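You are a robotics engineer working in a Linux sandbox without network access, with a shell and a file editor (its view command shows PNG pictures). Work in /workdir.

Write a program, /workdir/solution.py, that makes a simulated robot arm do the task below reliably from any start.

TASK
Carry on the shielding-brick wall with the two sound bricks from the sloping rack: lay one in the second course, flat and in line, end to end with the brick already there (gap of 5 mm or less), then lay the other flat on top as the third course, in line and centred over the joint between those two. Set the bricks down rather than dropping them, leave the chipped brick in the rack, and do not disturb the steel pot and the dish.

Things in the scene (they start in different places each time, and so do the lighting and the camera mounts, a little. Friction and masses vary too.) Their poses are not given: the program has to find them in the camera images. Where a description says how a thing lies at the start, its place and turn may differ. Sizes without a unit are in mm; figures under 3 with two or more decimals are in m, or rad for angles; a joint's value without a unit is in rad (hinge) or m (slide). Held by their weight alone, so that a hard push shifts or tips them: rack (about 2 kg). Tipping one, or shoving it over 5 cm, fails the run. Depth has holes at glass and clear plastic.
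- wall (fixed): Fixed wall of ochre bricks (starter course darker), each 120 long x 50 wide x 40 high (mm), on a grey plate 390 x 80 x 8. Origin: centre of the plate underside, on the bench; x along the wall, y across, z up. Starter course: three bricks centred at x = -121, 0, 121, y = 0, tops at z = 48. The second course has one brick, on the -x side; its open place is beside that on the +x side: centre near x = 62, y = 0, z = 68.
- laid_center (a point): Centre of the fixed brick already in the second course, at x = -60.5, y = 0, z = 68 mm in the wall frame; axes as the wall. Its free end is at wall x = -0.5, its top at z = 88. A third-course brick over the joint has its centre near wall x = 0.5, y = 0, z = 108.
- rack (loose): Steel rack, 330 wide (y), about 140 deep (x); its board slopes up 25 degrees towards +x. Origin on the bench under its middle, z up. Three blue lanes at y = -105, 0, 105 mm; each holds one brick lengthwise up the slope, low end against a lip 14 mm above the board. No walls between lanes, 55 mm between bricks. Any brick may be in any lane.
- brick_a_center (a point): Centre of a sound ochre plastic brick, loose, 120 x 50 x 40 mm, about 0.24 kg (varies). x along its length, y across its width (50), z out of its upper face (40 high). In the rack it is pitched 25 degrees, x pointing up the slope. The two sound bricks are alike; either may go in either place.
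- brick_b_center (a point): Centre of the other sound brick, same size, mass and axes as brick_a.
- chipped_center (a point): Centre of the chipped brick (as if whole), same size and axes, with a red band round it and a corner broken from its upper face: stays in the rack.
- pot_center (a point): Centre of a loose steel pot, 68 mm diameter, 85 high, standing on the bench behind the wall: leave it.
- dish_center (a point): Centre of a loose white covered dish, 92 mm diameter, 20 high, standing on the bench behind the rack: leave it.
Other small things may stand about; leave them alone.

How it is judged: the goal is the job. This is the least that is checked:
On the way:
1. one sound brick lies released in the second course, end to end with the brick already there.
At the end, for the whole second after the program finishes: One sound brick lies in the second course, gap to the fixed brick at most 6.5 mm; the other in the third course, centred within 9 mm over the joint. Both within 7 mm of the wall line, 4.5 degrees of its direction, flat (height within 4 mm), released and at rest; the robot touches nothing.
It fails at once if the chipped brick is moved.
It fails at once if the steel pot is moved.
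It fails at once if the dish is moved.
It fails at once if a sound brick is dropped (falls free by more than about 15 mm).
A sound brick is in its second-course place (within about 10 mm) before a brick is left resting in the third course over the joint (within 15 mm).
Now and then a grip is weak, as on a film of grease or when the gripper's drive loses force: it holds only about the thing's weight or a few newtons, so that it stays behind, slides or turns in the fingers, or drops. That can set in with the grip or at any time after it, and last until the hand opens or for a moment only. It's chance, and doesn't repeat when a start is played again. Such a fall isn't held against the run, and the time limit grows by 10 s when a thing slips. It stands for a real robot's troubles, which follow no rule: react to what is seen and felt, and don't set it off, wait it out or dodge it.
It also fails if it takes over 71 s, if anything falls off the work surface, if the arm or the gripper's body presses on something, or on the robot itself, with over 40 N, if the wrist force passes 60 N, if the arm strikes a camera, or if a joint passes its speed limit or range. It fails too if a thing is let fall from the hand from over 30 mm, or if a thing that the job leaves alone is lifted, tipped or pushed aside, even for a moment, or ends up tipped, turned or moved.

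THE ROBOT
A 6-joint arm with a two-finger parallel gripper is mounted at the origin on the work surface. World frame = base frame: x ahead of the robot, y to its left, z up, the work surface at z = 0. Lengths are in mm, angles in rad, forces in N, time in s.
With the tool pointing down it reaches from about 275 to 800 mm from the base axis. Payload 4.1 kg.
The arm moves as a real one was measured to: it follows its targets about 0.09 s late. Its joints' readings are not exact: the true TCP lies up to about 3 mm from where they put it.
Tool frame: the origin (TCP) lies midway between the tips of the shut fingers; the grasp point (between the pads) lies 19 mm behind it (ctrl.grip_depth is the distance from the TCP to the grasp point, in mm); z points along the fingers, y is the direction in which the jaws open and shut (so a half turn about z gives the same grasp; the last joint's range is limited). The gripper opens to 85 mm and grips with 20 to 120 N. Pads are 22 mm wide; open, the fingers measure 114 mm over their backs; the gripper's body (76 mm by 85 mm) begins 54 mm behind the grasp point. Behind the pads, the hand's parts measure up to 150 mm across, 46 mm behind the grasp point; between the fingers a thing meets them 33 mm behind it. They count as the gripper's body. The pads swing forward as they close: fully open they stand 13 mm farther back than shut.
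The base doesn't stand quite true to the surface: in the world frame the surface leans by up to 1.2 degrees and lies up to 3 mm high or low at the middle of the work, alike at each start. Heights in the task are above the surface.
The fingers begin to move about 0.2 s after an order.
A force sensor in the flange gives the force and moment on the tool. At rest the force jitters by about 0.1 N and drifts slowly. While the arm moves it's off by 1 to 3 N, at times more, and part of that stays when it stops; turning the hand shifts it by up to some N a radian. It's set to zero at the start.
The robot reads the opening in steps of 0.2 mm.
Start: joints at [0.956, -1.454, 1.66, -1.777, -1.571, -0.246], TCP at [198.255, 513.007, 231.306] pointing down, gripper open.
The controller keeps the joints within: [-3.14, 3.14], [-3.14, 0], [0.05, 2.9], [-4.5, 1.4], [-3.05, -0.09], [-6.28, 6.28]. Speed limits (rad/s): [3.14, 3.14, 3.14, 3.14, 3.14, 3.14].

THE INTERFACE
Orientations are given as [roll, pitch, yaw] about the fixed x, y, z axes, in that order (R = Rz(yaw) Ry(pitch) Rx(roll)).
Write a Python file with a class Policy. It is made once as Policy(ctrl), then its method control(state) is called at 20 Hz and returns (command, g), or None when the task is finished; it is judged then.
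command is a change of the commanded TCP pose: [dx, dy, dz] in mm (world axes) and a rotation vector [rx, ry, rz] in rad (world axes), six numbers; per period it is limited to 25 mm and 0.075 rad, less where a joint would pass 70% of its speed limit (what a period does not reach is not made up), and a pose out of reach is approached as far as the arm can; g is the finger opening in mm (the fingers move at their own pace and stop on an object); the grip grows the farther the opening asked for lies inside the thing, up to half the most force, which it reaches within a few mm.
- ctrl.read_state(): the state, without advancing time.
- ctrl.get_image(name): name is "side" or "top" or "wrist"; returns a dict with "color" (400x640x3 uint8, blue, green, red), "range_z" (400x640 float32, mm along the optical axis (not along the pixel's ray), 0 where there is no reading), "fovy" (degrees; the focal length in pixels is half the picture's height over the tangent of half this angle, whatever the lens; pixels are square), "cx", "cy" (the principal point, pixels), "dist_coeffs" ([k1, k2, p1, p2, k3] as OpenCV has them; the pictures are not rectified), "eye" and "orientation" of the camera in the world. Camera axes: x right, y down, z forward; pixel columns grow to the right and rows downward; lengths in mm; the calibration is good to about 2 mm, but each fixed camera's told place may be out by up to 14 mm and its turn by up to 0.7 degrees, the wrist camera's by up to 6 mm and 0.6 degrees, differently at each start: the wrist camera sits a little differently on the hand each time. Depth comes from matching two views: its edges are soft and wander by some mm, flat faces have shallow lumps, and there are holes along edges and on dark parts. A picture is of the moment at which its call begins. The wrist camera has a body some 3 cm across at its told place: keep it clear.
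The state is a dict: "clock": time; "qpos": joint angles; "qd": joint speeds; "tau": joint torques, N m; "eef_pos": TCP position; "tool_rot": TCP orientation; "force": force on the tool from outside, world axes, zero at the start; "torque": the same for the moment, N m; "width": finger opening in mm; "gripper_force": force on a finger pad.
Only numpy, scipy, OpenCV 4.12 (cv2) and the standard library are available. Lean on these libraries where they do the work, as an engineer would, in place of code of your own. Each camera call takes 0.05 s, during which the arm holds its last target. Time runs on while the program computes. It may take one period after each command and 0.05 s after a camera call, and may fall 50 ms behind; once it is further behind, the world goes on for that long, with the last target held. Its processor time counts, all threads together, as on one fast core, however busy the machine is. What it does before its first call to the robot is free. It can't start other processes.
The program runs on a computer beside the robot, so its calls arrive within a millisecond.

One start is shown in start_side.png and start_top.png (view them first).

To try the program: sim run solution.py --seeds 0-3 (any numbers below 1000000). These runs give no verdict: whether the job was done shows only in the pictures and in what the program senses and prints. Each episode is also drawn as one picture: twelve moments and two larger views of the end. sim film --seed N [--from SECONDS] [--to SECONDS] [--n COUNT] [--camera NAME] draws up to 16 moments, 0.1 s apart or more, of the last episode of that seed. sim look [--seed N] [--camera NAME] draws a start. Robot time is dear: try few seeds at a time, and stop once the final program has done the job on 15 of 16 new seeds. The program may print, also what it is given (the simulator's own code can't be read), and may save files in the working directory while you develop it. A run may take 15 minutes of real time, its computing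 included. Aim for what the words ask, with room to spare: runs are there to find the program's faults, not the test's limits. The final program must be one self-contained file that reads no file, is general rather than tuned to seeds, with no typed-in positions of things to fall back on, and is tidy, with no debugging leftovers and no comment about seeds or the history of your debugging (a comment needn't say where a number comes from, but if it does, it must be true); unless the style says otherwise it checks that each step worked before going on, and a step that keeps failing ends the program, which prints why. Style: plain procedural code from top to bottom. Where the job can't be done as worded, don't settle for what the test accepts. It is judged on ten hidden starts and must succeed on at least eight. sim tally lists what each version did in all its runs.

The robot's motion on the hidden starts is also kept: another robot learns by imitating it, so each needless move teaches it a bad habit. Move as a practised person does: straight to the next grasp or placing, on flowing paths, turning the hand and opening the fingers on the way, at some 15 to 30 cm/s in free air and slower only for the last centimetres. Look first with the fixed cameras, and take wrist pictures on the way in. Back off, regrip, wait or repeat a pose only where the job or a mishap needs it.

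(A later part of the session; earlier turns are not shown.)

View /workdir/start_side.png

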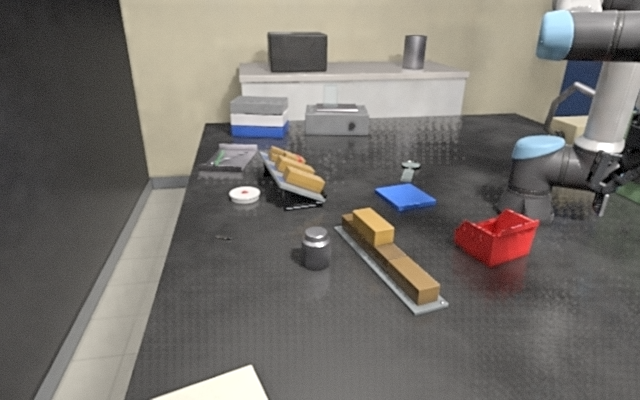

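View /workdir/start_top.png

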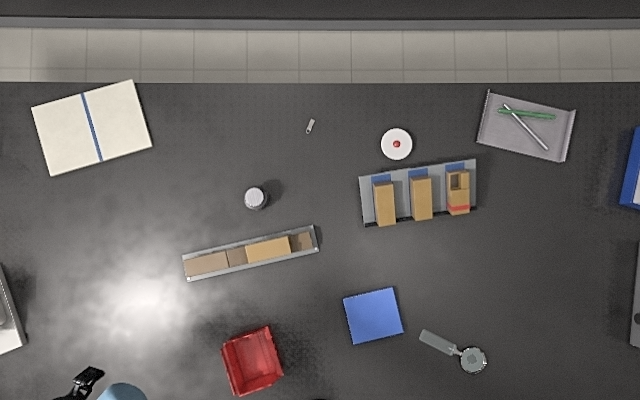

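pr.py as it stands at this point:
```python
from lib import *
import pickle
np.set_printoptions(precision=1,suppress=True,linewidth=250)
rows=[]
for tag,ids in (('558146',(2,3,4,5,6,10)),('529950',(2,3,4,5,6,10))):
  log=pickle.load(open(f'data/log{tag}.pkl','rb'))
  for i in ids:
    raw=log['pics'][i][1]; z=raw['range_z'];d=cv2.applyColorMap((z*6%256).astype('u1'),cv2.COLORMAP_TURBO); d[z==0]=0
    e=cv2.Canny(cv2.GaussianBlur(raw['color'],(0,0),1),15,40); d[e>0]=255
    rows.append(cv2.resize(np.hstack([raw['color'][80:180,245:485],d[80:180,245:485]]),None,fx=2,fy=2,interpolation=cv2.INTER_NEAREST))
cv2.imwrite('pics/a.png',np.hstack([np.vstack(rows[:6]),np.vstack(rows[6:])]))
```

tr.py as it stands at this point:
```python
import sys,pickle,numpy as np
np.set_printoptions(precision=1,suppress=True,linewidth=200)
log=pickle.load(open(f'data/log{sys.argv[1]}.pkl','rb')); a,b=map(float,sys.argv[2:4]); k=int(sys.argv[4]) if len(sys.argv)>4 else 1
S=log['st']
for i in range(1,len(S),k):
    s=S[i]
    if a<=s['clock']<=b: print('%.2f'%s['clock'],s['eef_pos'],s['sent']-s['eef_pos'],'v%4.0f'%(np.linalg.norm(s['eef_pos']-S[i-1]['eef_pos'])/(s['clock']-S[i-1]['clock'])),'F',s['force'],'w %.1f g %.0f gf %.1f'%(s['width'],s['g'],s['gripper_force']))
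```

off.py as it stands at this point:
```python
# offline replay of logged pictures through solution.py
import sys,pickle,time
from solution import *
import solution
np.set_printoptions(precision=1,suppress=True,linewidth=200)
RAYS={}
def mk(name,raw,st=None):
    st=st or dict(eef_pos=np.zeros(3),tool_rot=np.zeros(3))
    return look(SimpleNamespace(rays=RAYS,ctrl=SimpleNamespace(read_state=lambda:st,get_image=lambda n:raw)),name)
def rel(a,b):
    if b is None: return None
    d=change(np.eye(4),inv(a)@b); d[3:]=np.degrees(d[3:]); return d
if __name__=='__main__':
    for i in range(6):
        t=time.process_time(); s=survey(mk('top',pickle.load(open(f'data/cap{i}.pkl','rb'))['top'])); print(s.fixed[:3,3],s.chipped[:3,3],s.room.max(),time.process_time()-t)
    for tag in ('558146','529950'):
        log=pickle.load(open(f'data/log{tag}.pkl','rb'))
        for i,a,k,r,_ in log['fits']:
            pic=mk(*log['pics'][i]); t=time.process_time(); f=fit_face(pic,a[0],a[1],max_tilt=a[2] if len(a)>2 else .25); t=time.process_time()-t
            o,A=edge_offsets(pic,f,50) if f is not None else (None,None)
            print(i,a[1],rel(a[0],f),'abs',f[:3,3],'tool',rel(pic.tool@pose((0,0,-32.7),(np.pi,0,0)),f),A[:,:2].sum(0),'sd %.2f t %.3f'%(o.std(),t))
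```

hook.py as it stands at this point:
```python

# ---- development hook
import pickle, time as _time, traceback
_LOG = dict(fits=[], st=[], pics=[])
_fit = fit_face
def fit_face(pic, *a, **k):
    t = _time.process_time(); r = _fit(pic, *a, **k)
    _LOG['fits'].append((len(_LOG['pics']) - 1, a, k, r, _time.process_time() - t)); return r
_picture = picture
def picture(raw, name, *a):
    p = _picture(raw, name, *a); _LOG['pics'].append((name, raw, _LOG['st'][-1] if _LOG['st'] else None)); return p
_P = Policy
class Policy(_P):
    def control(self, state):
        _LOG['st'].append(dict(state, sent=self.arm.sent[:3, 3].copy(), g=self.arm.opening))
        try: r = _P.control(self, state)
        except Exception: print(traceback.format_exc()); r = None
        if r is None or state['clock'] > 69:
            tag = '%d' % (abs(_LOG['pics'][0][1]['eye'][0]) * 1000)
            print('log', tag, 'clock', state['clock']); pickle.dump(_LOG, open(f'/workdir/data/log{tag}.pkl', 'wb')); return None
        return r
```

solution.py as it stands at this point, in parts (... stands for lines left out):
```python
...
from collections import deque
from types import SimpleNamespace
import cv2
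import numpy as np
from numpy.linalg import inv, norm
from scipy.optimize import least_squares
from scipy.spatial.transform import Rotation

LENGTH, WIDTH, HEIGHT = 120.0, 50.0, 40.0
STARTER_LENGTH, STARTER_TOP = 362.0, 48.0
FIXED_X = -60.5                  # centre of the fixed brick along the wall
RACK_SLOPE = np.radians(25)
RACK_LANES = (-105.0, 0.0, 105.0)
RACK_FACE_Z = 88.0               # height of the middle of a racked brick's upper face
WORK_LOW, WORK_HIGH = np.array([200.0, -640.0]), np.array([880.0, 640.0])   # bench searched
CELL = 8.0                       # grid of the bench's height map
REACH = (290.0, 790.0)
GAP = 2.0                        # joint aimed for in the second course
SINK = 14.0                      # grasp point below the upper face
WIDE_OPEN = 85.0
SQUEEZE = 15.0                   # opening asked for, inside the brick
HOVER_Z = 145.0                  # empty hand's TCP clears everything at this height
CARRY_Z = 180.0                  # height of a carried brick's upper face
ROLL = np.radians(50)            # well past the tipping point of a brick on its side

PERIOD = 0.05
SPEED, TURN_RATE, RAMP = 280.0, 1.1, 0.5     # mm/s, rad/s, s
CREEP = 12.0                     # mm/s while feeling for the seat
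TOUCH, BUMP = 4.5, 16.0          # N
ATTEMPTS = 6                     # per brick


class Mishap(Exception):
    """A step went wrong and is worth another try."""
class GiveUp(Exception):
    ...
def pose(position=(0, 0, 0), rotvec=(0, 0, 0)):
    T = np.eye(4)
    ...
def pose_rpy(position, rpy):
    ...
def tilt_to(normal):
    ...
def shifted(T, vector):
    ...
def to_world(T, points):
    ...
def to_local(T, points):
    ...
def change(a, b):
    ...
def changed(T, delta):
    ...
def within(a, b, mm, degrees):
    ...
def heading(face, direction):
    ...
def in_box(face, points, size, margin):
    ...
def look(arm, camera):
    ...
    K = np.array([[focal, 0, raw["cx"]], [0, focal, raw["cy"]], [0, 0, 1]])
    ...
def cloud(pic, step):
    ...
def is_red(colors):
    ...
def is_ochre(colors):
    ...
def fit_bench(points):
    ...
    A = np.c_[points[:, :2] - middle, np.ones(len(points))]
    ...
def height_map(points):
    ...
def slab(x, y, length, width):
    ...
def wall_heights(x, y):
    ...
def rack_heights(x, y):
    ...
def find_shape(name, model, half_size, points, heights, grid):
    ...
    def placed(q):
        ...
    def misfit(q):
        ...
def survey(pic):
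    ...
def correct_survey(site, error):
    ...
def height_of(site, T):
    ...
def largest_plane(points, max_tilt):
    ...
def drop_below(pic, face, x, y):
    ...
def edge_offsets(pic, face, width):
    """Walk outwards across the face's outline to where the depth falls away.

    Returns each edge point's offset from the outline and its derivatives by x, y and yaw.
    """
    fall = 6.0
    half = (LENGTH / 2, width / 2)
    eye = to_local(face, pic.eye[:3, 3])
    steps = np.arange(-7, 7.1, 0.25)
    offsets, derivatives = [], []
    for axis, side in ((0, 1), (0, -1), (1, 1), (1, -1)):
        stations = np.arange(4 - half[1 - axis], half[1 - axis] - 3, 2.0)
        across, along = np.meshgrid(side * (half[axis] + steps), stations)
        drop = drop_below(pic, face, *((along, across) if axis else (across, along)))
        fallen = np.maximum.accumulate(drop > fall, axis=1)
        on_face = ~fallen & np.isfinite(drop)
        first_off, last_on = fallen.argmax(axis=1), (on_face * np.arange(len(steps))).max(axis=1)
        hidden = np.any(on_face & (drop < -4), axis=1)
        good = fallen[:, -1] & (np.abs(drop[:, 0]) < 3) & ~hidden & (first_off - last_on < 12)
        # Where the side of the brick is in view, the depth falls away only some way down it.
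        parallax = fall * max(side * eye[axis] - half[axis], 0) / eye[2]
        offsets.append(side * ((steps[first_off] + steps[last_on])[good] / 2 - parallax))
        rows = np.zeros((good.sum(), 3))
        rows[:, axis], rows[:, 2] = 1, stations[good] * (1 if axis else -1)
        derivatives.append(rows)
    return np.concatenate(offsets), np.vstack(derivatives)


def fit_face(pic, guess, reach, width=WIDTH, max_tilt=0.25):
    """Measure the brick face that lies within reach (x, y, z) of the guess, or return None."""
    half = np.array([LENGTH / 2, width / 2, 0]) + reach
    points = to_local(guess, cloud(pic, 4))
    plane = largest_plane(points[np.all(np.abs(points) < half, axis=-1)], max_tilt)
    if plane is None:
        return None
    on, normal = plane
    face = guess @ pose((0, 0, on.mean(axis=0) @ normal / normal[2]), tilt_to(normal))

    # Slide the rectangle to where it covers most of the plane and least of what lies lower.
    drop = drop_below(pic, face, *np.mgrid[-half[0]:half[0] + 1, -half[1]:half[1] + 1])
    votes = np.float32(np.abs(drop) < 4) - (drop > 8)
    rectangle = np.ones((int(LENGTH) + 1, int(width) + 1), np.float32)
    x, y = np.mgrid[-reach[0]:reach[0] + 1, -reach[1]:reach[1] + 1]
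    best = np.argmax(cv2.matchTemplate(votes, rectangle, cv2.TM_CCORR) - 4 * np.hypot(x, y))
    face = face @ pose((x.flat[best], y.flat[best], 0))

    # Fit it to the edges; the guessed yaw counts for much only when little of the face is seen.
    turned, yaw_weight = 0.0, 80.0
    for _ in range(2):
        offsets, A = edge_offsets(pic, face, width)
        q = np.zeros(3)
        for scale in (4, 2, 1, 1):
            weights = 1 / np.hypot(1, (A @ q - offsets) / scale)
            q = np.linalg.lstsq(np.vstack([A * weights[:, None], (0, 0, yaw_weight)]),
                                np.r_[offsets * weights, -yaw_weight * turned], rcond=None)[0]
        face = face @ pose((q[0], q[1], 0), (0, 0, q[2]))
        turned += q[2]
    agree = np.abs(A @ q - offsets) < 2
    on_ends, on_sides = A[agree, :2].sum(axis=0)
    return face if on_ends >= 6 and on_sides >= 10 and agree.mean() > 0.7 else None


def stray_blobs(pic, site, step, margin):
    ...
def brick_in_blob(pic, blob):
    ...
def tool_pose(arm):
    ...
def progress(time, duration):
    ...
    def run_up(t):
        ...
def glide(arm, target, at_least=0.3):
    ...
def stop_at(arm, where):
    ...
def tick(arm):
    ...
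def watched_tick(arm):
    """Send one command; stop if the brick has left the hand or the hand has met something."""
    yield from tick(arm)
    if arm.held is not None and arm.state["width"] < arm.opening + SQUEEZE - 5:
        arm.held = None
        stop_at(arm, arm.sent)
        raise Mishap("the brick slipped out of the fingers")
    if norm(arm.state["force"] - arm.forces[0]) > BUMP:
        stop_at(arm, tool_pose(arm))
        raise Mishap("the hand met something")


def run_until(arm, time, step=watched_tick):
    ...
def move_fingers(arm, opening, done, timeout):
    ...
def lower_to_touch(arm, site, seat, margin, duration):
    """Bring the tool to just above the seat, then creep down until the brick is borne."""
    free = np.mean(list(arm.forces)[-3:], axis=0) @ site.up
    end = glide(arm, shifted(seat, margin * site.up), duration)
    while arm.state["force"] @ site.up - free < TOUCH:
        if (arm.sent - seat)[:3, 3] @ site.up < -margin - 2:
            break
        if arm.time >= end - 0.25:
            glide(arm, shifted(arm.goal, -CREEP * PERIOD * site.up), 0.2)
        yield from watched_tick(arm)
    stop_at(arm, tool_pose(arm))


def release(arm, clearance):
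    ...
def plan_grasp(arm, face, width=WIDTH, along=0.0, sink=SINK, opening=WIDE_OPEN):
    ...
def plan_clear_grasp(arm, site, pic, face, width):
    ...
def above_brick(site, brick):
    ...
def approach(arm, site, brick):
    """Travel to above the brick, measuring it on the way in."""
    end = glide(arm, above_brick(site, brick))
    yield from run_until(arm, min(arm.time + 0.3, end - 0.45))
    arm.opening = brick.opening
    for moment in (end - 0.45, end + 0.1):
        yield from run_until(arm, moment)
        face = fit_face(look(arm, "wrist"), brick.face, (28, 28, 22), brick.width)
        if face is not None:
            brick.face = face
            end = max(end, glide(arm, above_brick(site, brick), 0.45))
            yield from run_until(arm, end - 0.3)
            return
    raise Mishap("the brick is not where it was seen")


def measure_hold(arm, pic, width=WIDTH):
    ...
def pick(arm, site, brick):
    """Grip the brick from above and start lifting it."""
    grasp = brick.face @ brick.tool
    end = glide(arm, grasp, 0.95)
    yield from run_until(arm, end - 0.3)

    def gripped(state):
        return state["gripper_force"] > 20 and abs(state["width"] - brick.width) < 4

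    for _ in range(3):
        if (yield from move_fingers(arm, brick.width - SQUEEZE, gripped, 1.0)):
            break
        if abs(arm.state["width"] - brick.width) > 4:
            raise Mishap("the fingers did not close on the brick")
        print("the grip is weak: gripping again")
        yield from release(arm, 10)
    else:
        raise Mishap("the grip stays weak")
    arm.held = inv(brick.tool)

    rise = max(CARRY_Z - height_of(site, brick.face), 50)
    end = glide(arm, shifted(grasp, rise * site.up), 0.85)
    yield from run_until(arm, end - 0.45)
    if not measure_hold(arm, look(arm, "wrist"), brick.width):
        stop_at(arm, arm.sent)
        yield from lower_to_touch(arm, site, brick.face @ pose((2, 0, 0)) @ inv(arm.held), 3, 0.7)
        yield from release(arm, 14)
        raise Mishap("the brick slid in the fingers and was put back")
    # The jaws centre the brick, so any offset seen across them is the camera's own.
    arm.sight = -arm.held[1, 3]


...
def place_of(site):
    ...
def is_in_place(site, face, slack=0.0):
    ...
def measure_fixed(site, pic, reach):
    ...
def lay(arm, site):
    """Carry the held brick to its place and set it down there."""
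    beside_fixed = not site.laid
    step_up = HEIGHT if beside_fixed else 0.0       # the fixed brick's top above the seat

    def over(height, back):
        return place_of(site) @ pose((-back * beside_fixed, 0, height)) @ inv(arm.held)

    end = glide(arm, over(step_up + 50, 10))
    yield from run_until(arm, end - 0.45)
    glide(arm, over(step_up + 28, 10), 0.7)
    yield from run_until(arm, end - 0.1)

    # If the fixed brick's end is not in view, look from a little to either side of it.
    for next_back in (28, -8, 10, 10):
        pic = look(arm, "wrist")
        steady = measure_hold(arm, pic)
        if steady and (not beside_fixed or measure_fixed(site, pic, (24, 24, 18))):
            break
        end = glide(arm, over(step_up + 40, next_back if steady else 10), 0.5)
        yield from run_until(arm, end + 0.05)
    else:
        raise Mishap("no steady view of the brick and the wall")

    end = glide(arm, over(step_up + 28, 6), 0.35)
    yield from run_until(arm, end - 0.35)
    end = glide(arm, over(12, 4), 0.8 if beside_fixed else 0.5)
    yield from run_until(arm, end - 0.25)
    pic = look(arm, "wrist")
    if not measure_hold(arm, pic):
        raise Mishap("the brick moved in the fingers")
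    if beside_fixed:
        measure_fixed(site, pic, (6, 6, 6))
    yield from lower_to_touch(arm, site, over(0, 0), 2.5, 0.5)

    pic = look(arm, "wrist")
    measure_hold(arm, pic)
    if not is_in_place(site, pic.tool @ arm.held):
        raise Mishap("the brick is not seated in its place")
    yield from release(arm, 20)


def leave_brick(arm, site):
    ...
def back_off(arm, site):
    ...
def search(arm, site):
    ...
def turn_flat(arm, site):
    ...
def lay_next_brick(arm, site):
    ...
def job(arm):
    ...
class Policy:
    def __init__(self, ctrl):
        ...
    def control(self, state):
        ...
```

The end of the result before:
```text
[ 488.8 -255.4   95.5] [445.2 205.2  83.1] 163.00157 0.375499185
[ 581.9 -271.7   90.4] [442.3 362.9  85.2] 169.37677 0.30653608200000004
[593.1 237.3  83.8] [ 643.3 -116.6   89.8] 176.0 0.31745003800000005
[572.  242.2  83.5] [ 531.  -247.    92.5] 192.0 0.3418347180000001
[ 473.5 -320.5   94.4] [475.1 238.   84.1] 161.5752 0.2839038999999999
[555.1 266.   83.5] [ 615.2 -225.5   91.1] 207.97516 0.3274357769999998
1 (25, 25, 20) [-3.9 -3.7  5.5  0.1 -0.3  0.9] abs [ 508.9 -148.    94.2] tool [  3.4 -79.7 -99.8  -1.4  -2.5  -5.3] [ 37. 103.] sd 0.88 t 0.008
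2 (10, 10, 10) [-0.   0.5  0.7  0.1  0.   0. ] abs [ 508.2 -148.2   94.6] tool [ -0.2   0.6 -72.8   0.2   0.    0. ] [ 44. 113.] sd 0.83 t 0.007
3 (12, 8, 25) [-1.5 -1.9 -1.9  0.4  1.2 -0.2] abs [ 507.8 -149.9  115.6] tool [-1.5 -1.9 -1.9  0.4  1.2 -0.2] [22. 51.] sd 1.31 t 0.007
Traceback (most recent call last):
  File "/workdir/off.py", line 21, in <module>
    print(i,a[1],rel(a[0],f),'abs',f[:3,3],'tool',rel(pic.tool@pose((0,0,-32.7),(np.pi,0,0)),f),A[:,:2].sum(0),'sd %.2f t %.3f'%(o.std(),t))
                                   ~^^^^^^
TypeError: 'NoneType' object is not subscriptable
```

```bash
cd /workdir; python3 - <<'E'
s=open('off.py').read()
s=s.replace("            o,A=edge","            if f is None: print(i,None); continue\n            o,A=edge")
s=s.replace("A[:,:2].sum(0),'sd","A[:,:2].sum(0),[round(float(np.median(o[k])),1) for k in np.split(np.arange(len(o)),1+np.flatnonzero((np.diff(A[:,0])!=0)|(np.diff(A[:,2])*(A[1:,1]*2-1)<0)))],'sd")
open('off.py','w').write(s)
E
OPENBLAS_NUM_THREADS=1 python3 off.py | tail -n +7
```

```text
1 (25, 25, 20) [-3.9 -3.7  5.5  0.1 -0.3  0.9] abs [ 508.9 -148.    94.2] tool [  3.4 -79.7 -99.8  -1.4  -2.5  -5.3] [ 37. 103.] [-0.4, 1.4, -0.5, 0.6] sd 0.88 t 0.008
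2 (10, 10, 10) [-0.   0.5  0.7  0.1  0.   0. ] abs [ 508.2 -148.2   94.6] tool [ -0.2   0.6 -72.8   0.2   0.    0. ] [ 44. 113.] [-0.5, 0.6, -0.9, 0.6] sd 0.83 t 0.007
3 (12, 8, 25) [-1.5 -1.9 -1.9  0.4  1.2 -0.2] abs [ 507.8 -149.9  115.6] tool [-1.5 -1.9 -1.9  0.4  1.2 -0.2] [22. 51.] [-0.0, -0.6, 0.6] sd 1.31 t 0.007
4 None
4 (12, 8, 15) [ 0.2 -0.3 -0.1 -0.1 -0.  -0.2] abs [592.5 354.4 166.7] tool [-1.4 -1.8 -2.   0.3  1.1 -0.3] [22. 50.] [-0.0, -0.9, 0.6] sd 1.28 t 0.006
5 (6, 6, 6) [-0.6 -0.3  0.5  0.6 -0.1  0.1] abs [563.1 242.2  85.3] tool [123.1  -0.9 -27.6   1.    1.1   0.6] [21. 32.] [0.1, -1.1, 0.9] sd 0.82 t 0.006
5 (6, 6, 6) [ 0.3  0.  -0.   0.1 -0.  -0.5] abs [589.1 364.9 106. ] tool [-1.3 -2.  -2.   0.4  1.1 -0. ] [22. 50.] [0.1, -0.9, 0.6] sd 1.27 t 0.006
6 (12, 12, 12) [-2.1 -0.2  0.2  0.5  0.2 -0.2] abs [587.1 364.1  83. ] tool [ -1.6  -1.8 -61.3   0.9   1.4   0.3] [ 44. 114.] [-1.0, 1.1, -1.1, 0.9] sd 1.04 t 0.006
6 (6, 6, 6) [ 0.3 -0.1 -0.2  0.6 -0.1 -0.1] abs [563.5 242.   85.1] tool [122.8  -0.6 -64.1   1.    1.    0.4] [21. 35.] [0.1, -1.1, 0.9] sd 0.80 t 0.006
7 (25, 25, 20) [-0.7  1.4  0.1  0.4 -0.3  1. ] abs [490.8 -43.7  92.1] tool [ -7.9 -57.5 -83.6   4.1  -2.8  17.1] [35. 99.] [-0.5, 1.1, -0.4, 1.1] sd 0.83 t 0.007
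8 (10, 10, 10) [ 0.5 -0.6  0.2 -0.2  0.1 -0.3] abs [491.2 -44.4  92.5] tool [  0.2  -0.3 -73.4  -0.1   0.1  -0.3] [ 44. 114.] [-0.8, 1.1, -0.9, 0.6] sd 0.81 t 0.007
9 (12, 8, 25) [-0.4 -1.9  0.1  0.2  0.2 -0.4] abs [490.8 -46.1 115.6] tool [-0.4 -1.9  0.1  0.2  0.2 -0.4] [21. 52.] [0.0, -0.6, 0.6] sd 1.31 t 0.006
10 (12, 8, 15) [ 0.  -0.3 -0.1  0.  -0.1 -0.1] abs [574.9 300.4 166.6] tool [-0.4 -1.8 -0.   0.2  0.1 -0.5] [22. 51.] [0.0, -0.9, 0.9] sd 1.27 t 0.006
11 (12, 12, 12) [ 0.7 -1.1  0.2  0.5  0.2  0.7] abs [574.4 302.4 124.3] tool [  0.4  -2.1 -59.3   0.7   0.3  -0.2] [ 44. 114.] [-0.8, 1.1, -1.1, 1.1] sd 1.08 t 0.007
1 (25, 25, 20) [  7.3 -14.5  -2.4  -0.4   0.1   0.8] abs [481.9 249.9  86.8] tool [  22.1  -82.2 -117.3   -2.6   -4.1   -9.1] [ 44. 114.] [-1.1, 1.6, -1.0, 0.6] sd 1.15 t 0.008
2 (10, 10, 10) [ 0.8  0.2  0.1  0.1 -0.1  0.6] abs [482.4 248.8  87.1] tool [  0.6   0.  -73.5   0.1  -0.    0.6] [ 44. 113.] [-1.0, 1.4, -0.9, 0.9] sd 1.05 t 0.006
3 (12, 8, 25) [-0.7  3.9 -0.2 -0.   0.1 -0.1] abs [480.4 252.8 109.6] tool [-0.7  3.9 -0.2 -0.   0.1 -0.1] [22. 50.] [0.0, -0.9, 0.8] sd 1.21 t 0.007
4 (20, 20, 18) [ 1.2  7.1  3.9  0.4 -0.7  0.4] abs [ 600.3 -284.8   95. ] tool [124.5   9.8 -79.2   0.2  -0.5  -0.3] [22. 35.] [0.1, -1.1, 0.9] sd 0.93 t 0.007
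4 (12, 8, 15) [ 0.4 -0.2 -0.   0.1 -0.  -0.3] abs [ 569.1 -162.6  172.5] tool [-0.6  4.  -0.3  0.1  0.1 -0.4] [21. 52.] [0.0, -0.9, 0.9] sd 1.40 t 0.009
5 (6, 6, 6) [ 0.6  1.1  0.6  0.4 -0.8  0. ] abs [ 600.1 -284.9   95.1] tool [125.7   7.4 -23.3   0.5  -0.8   0.8] [22. 28.] [0.1, -1.0, 0.9] sd 0.81 t 0.008
5 (6, 6, 6) [ 0.3 -0.5  0.   0.  -0.  -0.7] abs [ 573.3 -161.1  117.1] tool [-0.7  3.9 -0.3  0.1  0.1  0.1] [22. 51.] [0.0, -1.1, 0.6] sd 1.27 t 0.008
6 (12, 12, 12) [-4.4 -1.  -0.6  0.3 -0.4 -1.6] abs [ 577.2 -160.7   92.8] tool [ -0.5   3.4 -59.3   0.4  -0.3   0.7] [ 43. 111.] [-0.6, 1.4, -1.1, 1.1] sd 1.20 t 0.009
6 (6, 6, 6) [-0.1 -3.4  0.5  0.4 -0.7  0.1] abs [ 600.5 -284.8   94.9] tool [125.8   6.  -58.4   0.5  -0.6   2.4] [22. 33.] [0.1, -0.9, 1.1] sd 0.88 t 0.010
7 (25, 25, 20) [ 2.6 -0.   0.7 -0.1  0.   0.2] abs [512.1 147.9  89.2] tool [ -8.4  51.2 -87.6   3.2  -2.9  14.9] [43. 97.] [-1.0, 1.1, -0.9, 0.6] sd 0.97 t 0.009
8 (10, 10, 10) [-0.1 -0.6  0.  -0.1 -0.1 -0.2] abs [511.4 147.7  88.8] tool [ -0.4  -0.6 -73.6  -0.1  -0.   -0.2] [ 44. 113.] [-0.8, 1.2, -0.9, 0.9] sd 0.97 t 0.007
9 (12, 8, 25) [ 0.2  3.8 -0.3 -0.   0.1 -0.1] abs [509.8 151.7 111.6] tool [ 0.2  3.8 -0.3 -0.   0.1 -0.1] [22. 51.] [0.1, -0.6, 0.6] sd 1.24 t 0.007
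10 (12, 8, 15) [ 0.4 -0.1 -0.1 -0.   0.  -0.3] abs [ 591.2 -219.2  176.4] tool [ 0.4  4.1 -0.3 -0.   0.1 -0.3] [22. 50.] [-0.2, -1.0, 0.9] sd 1.30 t 0.008
11 (12, 12, 12) [ 0.5 -0.3  0.2  0.2 -0.4  0.5] abs [ 591.6 -224.7  134.2] tool [  0.2   3.6 -59.3   0.2  -0.3  -0.1] [ 44. 114.] [-0.6, 1.1, -0.9, 0.9] sd 1.06 t 0.008
```

```bash
cd /workdir; python3 - <<'E'
s=open('solution.py').read()
s=s.replace("""STARTER_LENGTH, STARTER_TOP =""","""ROUNDING = 0.8                   # rounded edges show this far inside a brick's outline
STARTER_LENGTH, STARTER_TOP =""")
s=s.replace("    half = (LENGTH / 2, width / 2)\n","    half = (LENGTH / 2 - ROUNDING, width / 2 - ROUNDING)\n")
open('solution.py','w').write(s)
E
cat > hook.py <<'E'

# ---- development hook
import pickle, traceback
np.set_printoptions(precision=1, suppress=True, linewidth=200)
_LOG = dict(fits=[], st=[], pics=[])
VERBOSE = False
def _rel(a, b):
    if b is None: return None
    d = change(np.eye(4), inv(a) @ b); d[3:] = np.degrees(d[3:]); return d
_fit = fit_face
def fit_face(pic, *a, **k):
    r = _fit(pic, *a, **k)
    _LOG['fits'].append((len(_LOG['pics']) - 1, a, k, r, 0))
    if VERBOSE or r is None: print('   fit', len(_LOG['pics']) - 1, '%.2f' % _LOG['st'][-1]['clock'], a[1], _rel(a[0], r))
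    return r
_look = look
def look(arm, name):
    p = _look(arm, name)
    rpy = Rotation.from_matrix(p.eye[:3, :3]).as_euler('xyz')
    raw = dict(color=p.color, range_z=p.depth, fovy=np.degrees(2 * np.arctan(200 / p.K[0, 0])), cx=p.K[0, 2], cy=p.K[1, 2], dist_coeffs=p.dist, eye=p.eye[:3, 3].copy(), orientation=rpy)
    _LOG['pics'].append((name, raw, arm.state)); return p
_inp = is_in_place
def is_in_place(site, face, slack=0.0):
    r = _inp(site, face, slack); print('   place', len(site.laid), slack, _rel(place_of(site), heading(face, site.fixed[:3, 0])), r); return r
_P = Policy
def meddle(arm, r): return r
class Policy(_P):
    def control(self, state):
        _LOG['st'].append(dict(state, sent=self.arm.sent[:3, 3].copy(), g=self.arm.opening, held=self.arm.held is not None))
        try: r = meddle(self.arm, _P.control(self, state))
        except Exception: print(traceback.format_exc()); r = None
        if r is None or state['clock'] > 69:
            tag = '%d' % (abs(_LOG['pics'][0][1]['eye'][0]) * 1000)
            gf = [s['gripper_force'] for s in _LOG['st'] if s['held']]
            print('log', tag, 'clock', state['clock'], 'weak ticks', sum(g < 20 for g in gf)); pickle.dump(_LOG, open(f'/workdir/data/log{tag}.pkl', 'wb')); return None
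        return r
E
cat solution.py hook.py > dev.py; sim run dev.py --seeds 1-6
```

```text
seed 1: ran (21.14 s, 0.24 s of it while the program computed)
  peaks (forces smoothed over 0.04 s; joint_speed as a share of its limit): {'wrist_N': 15.65, 'joint_speed': 0.22}
  printed:
       fit 5 6.74 (24, 8, 30) None
    at 6.7 s: the brick is not to be seen in the hand
       fit 8 9.14 (24, 8, 30) None
    at 9.1 s: the brick is not to be seen in the hand
       fit 11 11.59 (24, 8, 30) None
    at 11.6 s: the brick is not to be seen in the hand
    at 14.0 s: the hand met something
       fit 16 16.39 (24, 8, 30) None
    at 16.4 s: the brick is not to be seen in the hand
       fit 19 18.84 (24, 8, 30) None
    at 18.8 s: the brick is not to be seen in the hand
    stopped: the brick was not laid in 6 attempts
    log 529950 clock 19.8417 weak ticks 0
seed 2: ran (24.07 s, 0.28 s of it while the program computed)
  peaks (forces smoothed over 0.04 s; joint_speed as a share of its limit): {'wrist_N': 8.13, 'joint_speed': 0.36}
  printed:
       fit 5 9.62 (24, 8, 30) None
    at 9.6 s: the brick is not to be seen in the hand
       fit 8 12.07 (24, 8, 30) None
    at 12.1 s: the brick is not to be seen in the hand
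       fit 11 14.47 (24, 8, 30) None
    at 14.5 s: the brick is not to be seen in the hand
       fit 14 16.88 (24, 8, 30) None
    at 16.9 s: the brick is not to be seen in the hand
       fit 17 19.32 (24, 8, 30) None
    at 19.3 s: the brick is not to be seen in the hand
       fit 20 21.77 (24, 8, 30) None
    at 21.8 s: the brick is not to be seen in the hand
    stopped: the brick was not laid in 6 attempts
    log 548325 clock 22.775 weak ticks 0
seed 3: ran (21.16 s, 0.26 s of it while the program computed)
  peaks (forces smoothed over 0.04 s; joint_speed as a share of its limit): {'wrist_N': 18.85, 'joint_speed': 0.27}
  printed:
       fit 5 6.66 (24, 8, 30) None
    at 6.7 s: the brick is not to be seen in the hand
       fit 8 9.11 (24, 8, 30) None
    at 9.1 s: the brick is not to be seen in the hand
       fit 11 11.56 (24, 8, 30) None
    at 11.6 s: the brick is not to be seen in the hand
       fit 14 14.01 (24, 8, 30) None
    at 14.0 s: the brick is not to be seen in the hand
       fit 17 16.41 (24, 8, 30) None
    at 16.4 s: the brick is not to be seen in the hand
       fit 20 18.86 (24, 8, 30) None
    at 18.9 s: the brick is not to be seen in the hand
    stopped: the brick was not laid in 6 attempts
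    log 561458 clock 19.8583 weak ticks 0
seed 4: ran (23.16 s, 0.26 s of it while the program computed)
  peaks (forces smoothed over 0.04 s; joint_speed as a share of its limit): {'wrist_N': 8.77, 'joint_speed': 0.49}
  printed:
       fit 5 8.36 (24, 8, 30) None
    at 8.4 s: the brick is not to be seen in the hand
       fit 8 10.81 (24, 8, 30) None
    at 10.8 s: the brick is not to be seen in the hand
       fit 11 13.31 (24, 8, 30) None
    at 13.3 s: the brick is not to be seen in the hand
       fit 14 15.81 (24, 8, 30) None
    at 15.8 s: the brick is not to be seen in the hand
       fit 17 18.31 (24, 8, 30) None
    at 18.3 s: the brick is not to be seen in the hand
       fit 20 20.81 (24, 8, 30) None
    at 20.8 s: the brick is not to be seen in the hand
    stopped: the brick was not laid in 6 attempts
    log 534125 clock 21.8583 weak ticks 0
seed 5: ran (21.87 s, 0.28 s of it while the program computed)
  peaks (forces smoothed over 0.04 s; joint_speed as a share of its limit): {'wrist_N': 6.02, 'joint_speed': 0.23}
  printed:
       fit 5 7.08 (24, 8, 30) None
    at 7.1 s: the brick is not to be seen in the hand
       fit 8 9.53 (24, 8, 30) None
    at 9.5 s: the brick is not to be seen in the hand
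       fit 11 12.03 (24, 8, 30) None
    at 12.0 s: the brick is not to be seen in the hand
       fit 14 14.53 (24, 8, 30) None
    at 14.5 s: the brick is not to be seen in the hand
       fit 17 17.02 (24, 8, 30) None
    at 17.0 s: the brick is not to be seen in the hand
       fit 20 19.52 (24, 8, 30) None
    at 19.5 s: the brick is not to be seen in the hand
    stopped: the brick was not laid in 6 attempts
    log 545804 clock 20.575 weak ticks 0
seed 6: ran (23.82 s, 0.17 s of it while the program computed)
  peaks (forces smoothed over 0.04 s; joint_speed as a share of its limit): {'wrist_N': 11.45, 'joint_speed': 0.43}
  printed:
       fit 5 9.38 (24, 8, 30) None
    at 9.4 s: the brick is not to be seen in the hand
       fit 8 11.82 (24, 8, 30) None
    at 11.8 s: the brick is not to be seen in the hand
       fit 11 14.28 (24, 8, 30) None
    at 14.3 s: the brick is not to be seen in the hand
       fit 14 16.73 (24, 8, 30) None
    at 16.7 s: the brick is not to be seen in the hand
       fit 17 19.12 (24, 8, 30) None
    at 19.1 s: the brick is not to be seen in the hand
       fit 20 21.52 (24, 8, 30) None
    at 21.5 s: the brick is not to be seen in the hand
    stopped: the brick was not laid in 6 attempts
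    log 569190 clock 22.525 weak ticks 0
seed 1 drawn, picture: /workdir/pics/film_14_1.png
seed 2 drawn, picture: /workdir/pics/film_14_2.png
seed 3 drawn, picture: /workdir/pics/film_14_3.png
seed 4 drawn, picture: /workdir/pics/film_14_4.png
seed 5 drawn, picture: /workdir/pics/film_14_5.png
seed 6 drawn, picture: /workdir/pics/film_14_6.png
6 run
```

```bash
cd /workdir; cat > pr.py <<'E'
from off import *
rows=[]
for tag in ('529950','548325','561458','534125','545804','569190'):
  log=pickle.load(open(f'data/log{tag}.pkl','rb')); r=[]
  for i in (4,5):
    raw=log['pics'][i][1]; z=raw['range_z'];d=cv2.applyColorMap((z*6%256).astype('u1'),cv2.COLORMAP_TURBO); d[z==0]=0
    r.append(cv2.resize(np.hstack([raw['color'][80:200,245:485],d[80:200,245:485]]),None,fx=2,fy=2,interpolation=cv2.INTER_NEAREST))
  rows.append(np.hstack(r))
  print(tag)
  for i,a,k,f,_ in log['fits'][:12]: print('  ',i,a[1],rel(a[0],f))
cv2.imwrite('pics/a.png',np.vstack(rows))
E
python3 pr.py; python3 tr.py 529950 5.9 6.9;  python3 tr.py 529950 13.3 14.2
```

View /workdir/pics/a.png

```text
529950
   1 (28, 28, 22) [  7.2 -14.6  -2.4  -0.2   0.    1. ]
   2 (24, 8, 30) [ 0.2  3.7 -0.1 -0.   0.1  0.2]
   3 (24, 8, 30) [ 0.2  0.1 -0.1 -0.  -0.1 -0.1]
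   3 (24, 24, 18) [ 1.8  6.4  3.8  0.3 -0.8  0. ]
   4 (24, 8, 30) [-0.1 -0.  -0.   0.2  0.  -0.1]
   4 (6, 6, 6) [-0.2  0.2 -0.1 -0.   0.2  0.1]
   5 (24, 8, 30) None
   6 (24, 8, 30) [ 0.   0.1 -0.  -0.1 -0.1 -0.1]
   6 (24, 24, 18) [-0.1  0.5  0.  -0.1 -0.1  0.5]
   7 (24, 8, 30) [ 0.  -0.3 -0.   0.   0.   0.3]
   7 (6, 6, 6) [ 0.1 -0.2  0.1  0.2 -0.1 -0.1]
   8 (24, 8, 30) None
548325
   1 (28, 28, 22) [-6.8 -3.5  7.  -0.7 -0.1  0.2]
   2 (24, 8, 30) [-0.5 -0.7 -1.   0.1  0.2 -0.3]
   3 (24, 8, 30) [ 0.1 -0.1 -0.1  0.1 -0.1  0.1]
   3 (24, 24, 18) [-2.7 -0.6 -3.1 -0.5  0.1  0.1]
   4 (24, 8, 30) [ 0.   0.1  0.  -0.1  0.1 -0.1]
   4 (6, 6, 6) [-0.1  0.5 -0.1 -0.  -0.2  0.3]
   5 (24, 8, 30) None
   6 (24, 8, 30) [-0.1 -0.1 -0.   0.  -0.  -0. ]
   6 (24, 24, 18) [ 0.  -0.6  0.2 -0.   0.   0. ]
   7 (24, 8, 30) [-0.   0.1 -0.  -0.   0.  -0.1]
   7 (6, 6, 6) [-0.   0.6 -0.2  0.1 -0.   0.2]
   8 (24, 8, 30) None
561458
   1 (28, 28, 22) [ 7.8  8.9  5.3  0.6 -0.2 -0.1]
   2 (24, 8, 30) [ 0.1 -0.5  0.1  0.1  0.1  0.3]
   3 (24, 8, 30) [ 0.   0.2  0.  -0.1 -0.  -0.2]
   3 (24, 24, 18) [ 1.6  1.3 -6.9  0.6  0.3  0. ]
   4 (24, 8, 30) [-0.   0.1  0.  -0.   0.  -0.1]
   4 (6, 6, 6) [ 0.3 -0.3 -0.1 -0.1  0.1  0.2]
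   5 (24, 8, 30) None
   6 (24, 8, 30) [-0. -0. -0. -0. -0.  0.]
   6 (24, 24, 18) [-0.   0.4  0.2  0.1 -0.1  0.1]
   7 (24, 8, 30) [ 0.1  0.2 -0.  -0.   0.  -0.2]
   7 (6, 6, 6) [ 0.2 -0.  -0.4 -0.3  0.3  0.2]
   8 (24, 8, 30) None
534125
   1 (28, 28, 22) [12.  -5.7 -4.6  0.1 -0.1  1.1]
   2 (24, 8, 30) [-0.3 -0.1 -0.  -0.1  0.1  0.1]
   3 (24, 8, 30) [-0.  -0.  -0.1  0.  -0.   0.1]
   3 (24, 24, 18) [ 3.4 -7.3 -5.7  0.5 -0.1  0.3]
   4 (24, 8, 30) [ 0.2  0.1  0.  -0.   0.1 -0.1]
   4 (6, 6, 6) [-0.3  0.   0.1 -0.1  0.   0.4]
   5 (24, 8, 30) None
   6 (24, 8, 30) [-0.2 -0.1  0.   0.1 -0.   0.1]
   6 (24, 24, 18) [-0.4 -0.1 -0.  -0.3  0.   0. ]
   7 (24, 8, 30) [ 0.   0.1 -0.1 -0.1 -0.1 -0.1]
   7 (6, 6, 6) [ 0.3  0.4  0.2  0.2 -0.3  0.4]
   8 (24, 8, 30) None
545804
   1 (28, 28, 22) [ 6.7 -0.9 -0.9  0.2 -0.2  0.9]
   2 (24, 8, 30) [ 0.2 -1.6  0.4  0.1  0.  -0.1]
   3 (24, 8, 30) [ 0.2  0.1 -0.2 -0.3 -0.1 -0.3]
   3 (24, 24, 18) [ 4.  -2.1 -4.   0.1  0.4  0.3]
   4 (24, 8, 30) [-0.1  0.1  0.1  0.1  0.1  0. ]
   4 (6, 6, 6) [ 0.1  0.4  0.5  0.  -0.8  0.2]
   5 (24, 8, 30) None
   6 (24, 8, 30) [ 0.   0.   0.7 -0.1  0.5 -0. ]
   6 (24, 24, 18) [ 0.1  0.1  0.3  0.2 -0.2  0.3]
   7 (24, 8, 30) [-0.   0.  -0.1  0.1 -0.  -0.1]
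   7 (6, 6, 6) [-0.   0.1 -0.1 -0.2  0.2  0. ]
   8 (24, 8, 30) None
569190
   1 (28, 28, 22) [7.5 1.3 3.2 0.4 0.  0.1]
   2 (24, 8, 30) [-0.7 -1.9 -0.1 -0.1  0.1 -0. ]
   3 (24, 8, 30) [-0.  -0.1 -0.   0.1 -0.   0.1]
   3 (24, 24, 18) [-0.6 -0.2  0.  -0.1  0.7  0.5]
   4 (24, 8, 30) [ 0.2 -0.1 -0.   0.  -0.  -0. ]
   4 (6, 6, 6) [ 0.3  0.   0.1  0.2 -0.4  0.1]
   5 (24, 8, 30) None
   6 (24, 8, 30) [-0.1  0.1  0.   0.   0.  -0.2]
   6 (24, 24, 18) [-0.1  0.1  0.   0.1  0.3  0.2]
   7 (24, 8, 30) [ 0.1 -0.1 -0.   0.  -0.1  0.2]
   7 (6, 6, 6) [ 0.1 -0.1 -0.1  0.  -0.2 -0. ]
   8 (24, 8, 30) None
5.94 [ 570.6 -159.1  109.8] [  0.4  -0.7 -10.2] v 119 F [-5.7  4.7 -2.4] w 49.1 g 35 gf 64.0
5.99 [ 570.8 -159.6  103.2] [  0.2  -0.7 -10.5] v 132 F [-6.8  4.2 -2.5] w 49.1 g 35 gf 64.0
6.04 [ 570.9 -160.    96.4] [  0.2  -0.7 -10.1] v 136 F [-5.   4.2 -2.6] w 49.1 g 35 gf 64.0
6.09 [ 570.9 -160.3   89.8] [ 0.2 -0.6 -8.9] v 132 F [-5.3  5.2 -3.4] w 49.1 g 35 gf 64.0
6.19 [ 570.7 -160.7   81. ] [ 0.5 -0.5 -4.3] v  88 F [-6.1  5.1 -3.1] w 49.1 g 35 gf 64.0
6.24 [ 571.  -161.    78.3] [ 0.2 -0.5 -4.8] v  55 F [-5.8  5.  -2. ] w 49.1 g 35 gf 64.0
6.29 [ 571.  -161.3   75.1] [ 0.3 -0.7 -4.1] v  64 F [-5.9  5.2 -3.4] w 49.1 g 35 gf 64.0
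6.34 [ 571.  -161.7   72.3] [ 0.3 -1.  -3.3] v  57 F [-6.4  4.9 -3.7] w 49.1 g 35 gf 64.0
6.39 [ 571.1 -162.2   69.9] [ 0.4 -1.3 -2.8] v  49 F [-6.3  5.  -2.7] w 49.1 g 35 gf 64.0
6.44 [ 571.2 -162.9   67.9] [ 0.4 -1.3 -2.5] v  42 F [-5.4  5.2 -2.9] w 49.1 g 35 gf 64.0
6.49 [ 571.3 -163.7   66.1] [ 0.4 -1.2 -2.2] v  39 F [-4.9  4.2 -3.5] w 49.1 g 35 gf 64.0
6.54 [ 571.4 -164.4   64.5] [ 0.3 -0.9 -1.8] v  35 F [-5.1  4.9 -3.1] w 49.1 g 35 gf 64.0
6.59 [ 571.5 -164.9   63.1] [ 0.3 -0.6 -1.3] v  29 F [-4.9  4.7 -3.2] w 49.1 g 35 gf 64.0
6.64 [ 571.5 -165.2   62. ] [ 0.2 -0.3 -0.9] v  23 F [-5.   4.8 -2.8] w 49.1 g 35 gf 64.0
6.69 [ 571.6 -165.3   61.2] [ 0.2 -0.2 -0.7] v  17 F [-5.4  4.9 -2.3] w 49.1 g 35 gf 64.0
6.74 [ 571.6 -165.4   60.6] [ 0.2 -0.1 -0.7] v  13 F [-6.5  4.   2.1] w 49.1 g 35 gf 64.6
6.84 [ 571.9 -165.5   60.5] [-0.4  0.1  0.3] v   4 F [-6.5  5.2  5.5] w 49.1 g 35 gf 65.3
6.89 [ 571.8 -165.4   60.7] [-0.2  0.   1. ] v   5 F [-4.7  4.7 -1. ] w 49.1 g 35 gf 64.3
13.34 [ 570.3 -160.1   97. ] [  0.   -0.7 -10.7] v 151 F [-4.8  4.2 -3.3] w 49.1 g 35 gf 64.1
13.39 [ 570.2 -160.4   90.2] [ 0.1 -0.6 -9.2] v 138 F [-5.7  5.1 -3.4] w 49.1 g 35 gf 64.1
13.49 [ 570.  -160.8   81.3] [ 0.3 -0.5 -4.6] v  89 F [-5.9  5.  -2.4] w 49.1 g 35 gf 64.0
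13.54 [ 570.3 -161.1   78.6] [ 0.1 -0.5 -5.1] v  55 F [-5.2  4.9 -2.3] w 49.1 g 35 gf 64.0
13.59 [ 570.3 -161.4   75.4] [ 0.2 -0.7 -4.4] v  64 F [-5.4  3.9 -3.5] w 49.1 g 35 gf 64.0
13.64 [ 570.3 -161.8   72.5] [ 0.3 -1.  -3.6] v  58 F [-5.3  4.6 -3.7] w 49.1 g 35 gf 64.0
13.69 [ 570.5 -162.4   70.2] [ 0.3 -1.2 -3.1] v  48 F [-5.3  5.  -3.3] w 49.1 g 35 gf 64.0
13.74 [ 570.6 -163.1   68.1] [ 0.4 -1.3 -2.9] v  43 F [-5.2  4.8 -2.8] w 49.1 g 35 gf 64.0
13.79 [ 570.8 -163.8   66.3] [ 0.4 -1.1 -2.7] v  41 F [-4.9  4.9 -3.8] w 49.1 g 35 gf 64.0
13.84 [ 571.  -164.5   64.5] [ 0.3 -0.8 -2.4] v  38 F [-5.4  4.7 -3.9] w 49.1 g 35 gf 64.0
13.89 [ 571.1 -165.    62.9] [ 0.2 -0.5 -1.8] v  34 F [-5.7  4.5 -3.8] w 49.1 g 35 gf 64.0
13.94 [ 571.1 -165.3   61.6] [ 0.2 -0.2 -1.2] v  26 F [-5.7  4.7 -3.9] w 49.1 g 35 gf 64.0
13.99 [ 571.2 -165.5   60.8] [ 0.1 -0.1 -1. ] v  18 F [-5.3  4.3 -1.3] w 49.1 g 35 gf 64.1
14.04 [ 571.3 -165.6   60.5] [-0.   0.  -1.3] v   7 F [-9.8  7.2 13.5] w 49.1 g 35 gf 66.0
14.09 [ 571.6 -165.7   60.5] [-0.2  0.1  0.1] v   5 F [-9.3  6.8 12.7] w 49.1 g 35 gf 66.3
14.14 [ 571.5 -165.7   60.8] [-0.2  0.1  0.8] v   6 F [-5.5  5.5  0.1] w 49.1 g 35 gf 64.4
14.19 [ 571.3 -165.5   61.4] [ 0.1 -0.   2.8] v  13 F [-5.2  4.8 -3.3] w 49.1 g 35 gf 64.0
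```

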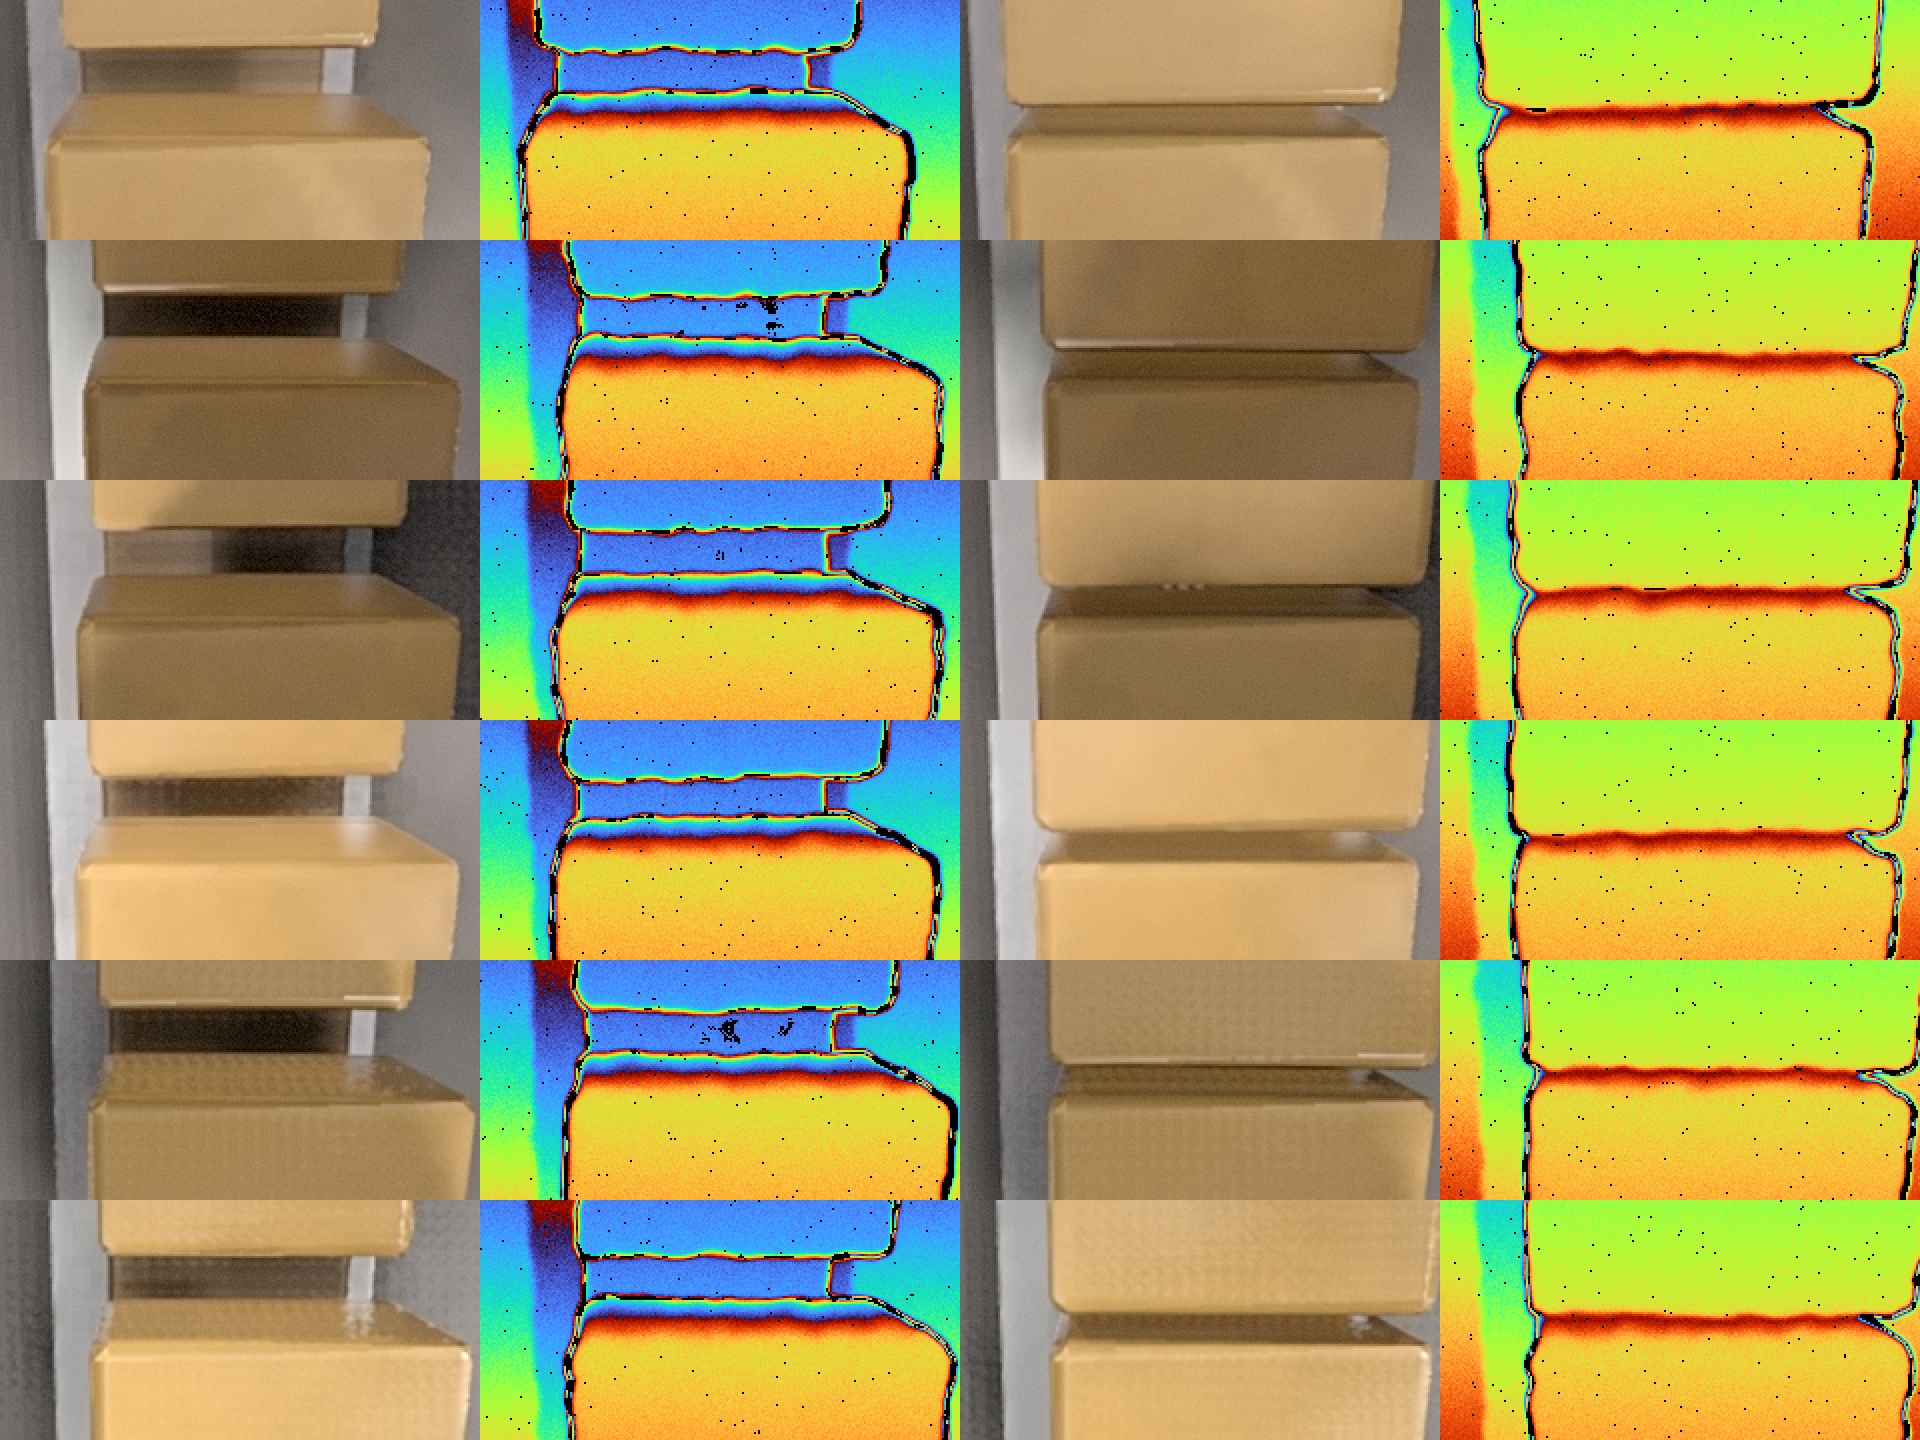

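```bash
cd /workdir; python3 - <<'E'
s=open('solution.py').read()
def rep(a,b):
    global s
    assert s.count(a)==1,a
    s=s.replace(a,b)
rep('''def fit_face(pic, guess, reach, width=WIDTH, max_tilt=0.25):
    """Measure the brick face that lies within reach (x, y, z) of the guess, or return None."""
    half = np.array([LENGTH / 2, width / 2, 0]) + reach
    points = to_local(guess, cloud(pic, 4))
    plane = largest_plane(points[np.all(np.abs(points) < half, axis=-1)], max_tilt)
    if plane is None:
        return None
    on, normal = plane
    face = guess @ pose((0, 0, on.mean(axis=0) @ normal / normal[2]), tilt_to(normal))
''','''def fit_plane(pic, guess, half_size, max_tilt):
    """The guessed face, raised and tilted onto the plane seen round it, or None."""
    points = to_local(guess, cloud(pic, 4))
    plane = largest_plane(points[np.all(np.abs(points) < half_size, axis=-1)], max_tilt)
    if plane is None:
        return None
    on, normal = plane
    return guess @ pose((0, 0, on.mean(axis=0) @ normal / normal[2]), tilt_to(normal))


def fit_face(pic, guess, reach, width=WIDTH, max_tilt=0.25):
    """Measure the brick face that lies within reach (x, y, z) of the guess, or return None."""
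    half = np.array([LENGTH / 2, width / 2, 0]) + reach
    face = fit_plane(pic, guess, half, max_tilt)
    if face is None:
        return None
''')
rep('''    pic = look(arm, "wrist")
    measure_hold(arm, pic)
    if not is_in_place(site, pic.tool @ arm.held):
''','''    # The closed joint hides the brick's end, so only its height and tilt are measured anew.
    pic = look(arm, "wrist")
    face = fit_plane(pic, pic.tool @ arm.held, (LENGTH / 2, WIDTH / 2, 25), 0.85)
    if face is None or not is_in_place(site, face):
''')
rep('''    """Send one command; stop if the brick has left the hand or the hand has met something."""
    yield from tick(arm)
''','''    """Send one command, unless the brick has left the hand or the hand has met something."""
''')
rep('''        raise Mishap("the hand met something")
''','''        raise Mishap("the hand met something")
    yield from tick(arm)
''')
rep('''        if arm.time >= end - 0.25:
            glide(arm, shifted(arm.goal, -CREEP * PERIOD * site.up), 0.2)
        yield from watched_tick(arm)
    stop_at(arm, tool_pose(arm))
''','''        if arm.time >= end - 0.22:
            glide(arm, shifted(arm.goal, -CREEP * PERIOD * site.up), 0.2)
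        yield from watched_tick(arm)
    stop_at(arm, tool_pose(arm))
    yield from tick(arm)
''')
rep("over(0, 0), 2.5, 0.5)","over(0, 0), 3, 0.5)")
rep("CREEP = 12.0 ","CREEP = 10.0 ")
rep('''    yield from run_until(arm, end - 0.3)
    face = fit_face(look(arm, "wrist"), place_of''','''    yield from run_until(arm, end - 0.25)
    face = fit_face(look(arm, "wrist"), place_of''')
open('solution.py','w').write(s)
E
cat solution.py hook.py > dev.py; sim run dev.py --seeds 1-2
```

```text
seed 1: ran (1.61 s, 0.26 s of it while the program computed)
  peaks (forces smoothed over 0.04 s; joint_speed as a share of its limit): {'wrist_N': 0.03, 'joint_speed': 0.0}
  printed:
    Traceback (most recent call last):
      File "/workdir/dev.py", line 817, in control
        try: r = meddle(self.arm, _P.control(self, state))
                                  ~~~~~~~~~~^^^^^^^^^^^^^
      File "/workdir/dev.py", line 787, in control
        return next(self.steps, None)
      File "/workdir/dev.py", line 766, in job
        site.laid.append((yield from lay_next_brick(arm, site)))
                          ^^^^^^^^^^^^^^^^^^^^^^^^^^^^^^^^^^^^
      File "/workdir/dev.py", line 743, in lay_next_brick
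        yield from approach(arm, site, brick)
      File "/workdir/dev.py", line 529, in approach
        yield from run_until(arm, min(arm.time + 0.3, end - 0.45))
      File "/workdir/dev.py", line 456, in run_until
        yield from step(arm)
      File "/workdir/dev.py", line 448, in watched_tick
        if norm(arm.state["force"] - arm.forces[0]) > BUMP:
                                     ~~~~~~~~~~^^^
    IndexError: deque index out of range
    
    log 529950 clock 0.0 weak ticks 0
seed 2: ran (1.6 s, 0.25 s of it while the program computed)
  peaks (forces smoothed over 0.04 s; joint_speed as a share of its limit): {'wrist_N': 0.03, 'joint_speed': 0.0}
  printed:
    Traceback (most recent call last):
      File "/workdir/dev.py", line 817, in control
        try: r = meddle(self.arm, _P.control(self, state))
                                  ~~~~~~~~~~^^^^^^^^^^^^^
      File "/workdir/dev.py", line 787, in control
        return next(self.steps, None)
      File "/workdir/dev.py", line 766, in job
        site.laid.append((yield from lay_next_brick(arm, site)))
                          ^^^^^^^^^^^^^^^^^^^^^^^^^^^^^^^^^^^^
      File "/workdir/dev.py", line 743, in lay_next_brick
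        yield from approach(arm, site, brick)
      File "/workdir/dev.py", line 529, in approach
        yield from run_until(arm, min(arm.time + 0.3, end - 0.45))
      File "/workdir/dev.py", line 456, in run_until
        yield from step(arm)
      File "/workdir/dev.py", line 448, in watched_tick
        if norm(arm.state["force"] - arm.forces[0]) > BUMP:
                                     ~~~~~~~~~~^^^
    IndexError: deque index out of range
    
    log 548325 clock 0.0 weak ticks 0
2 run
```

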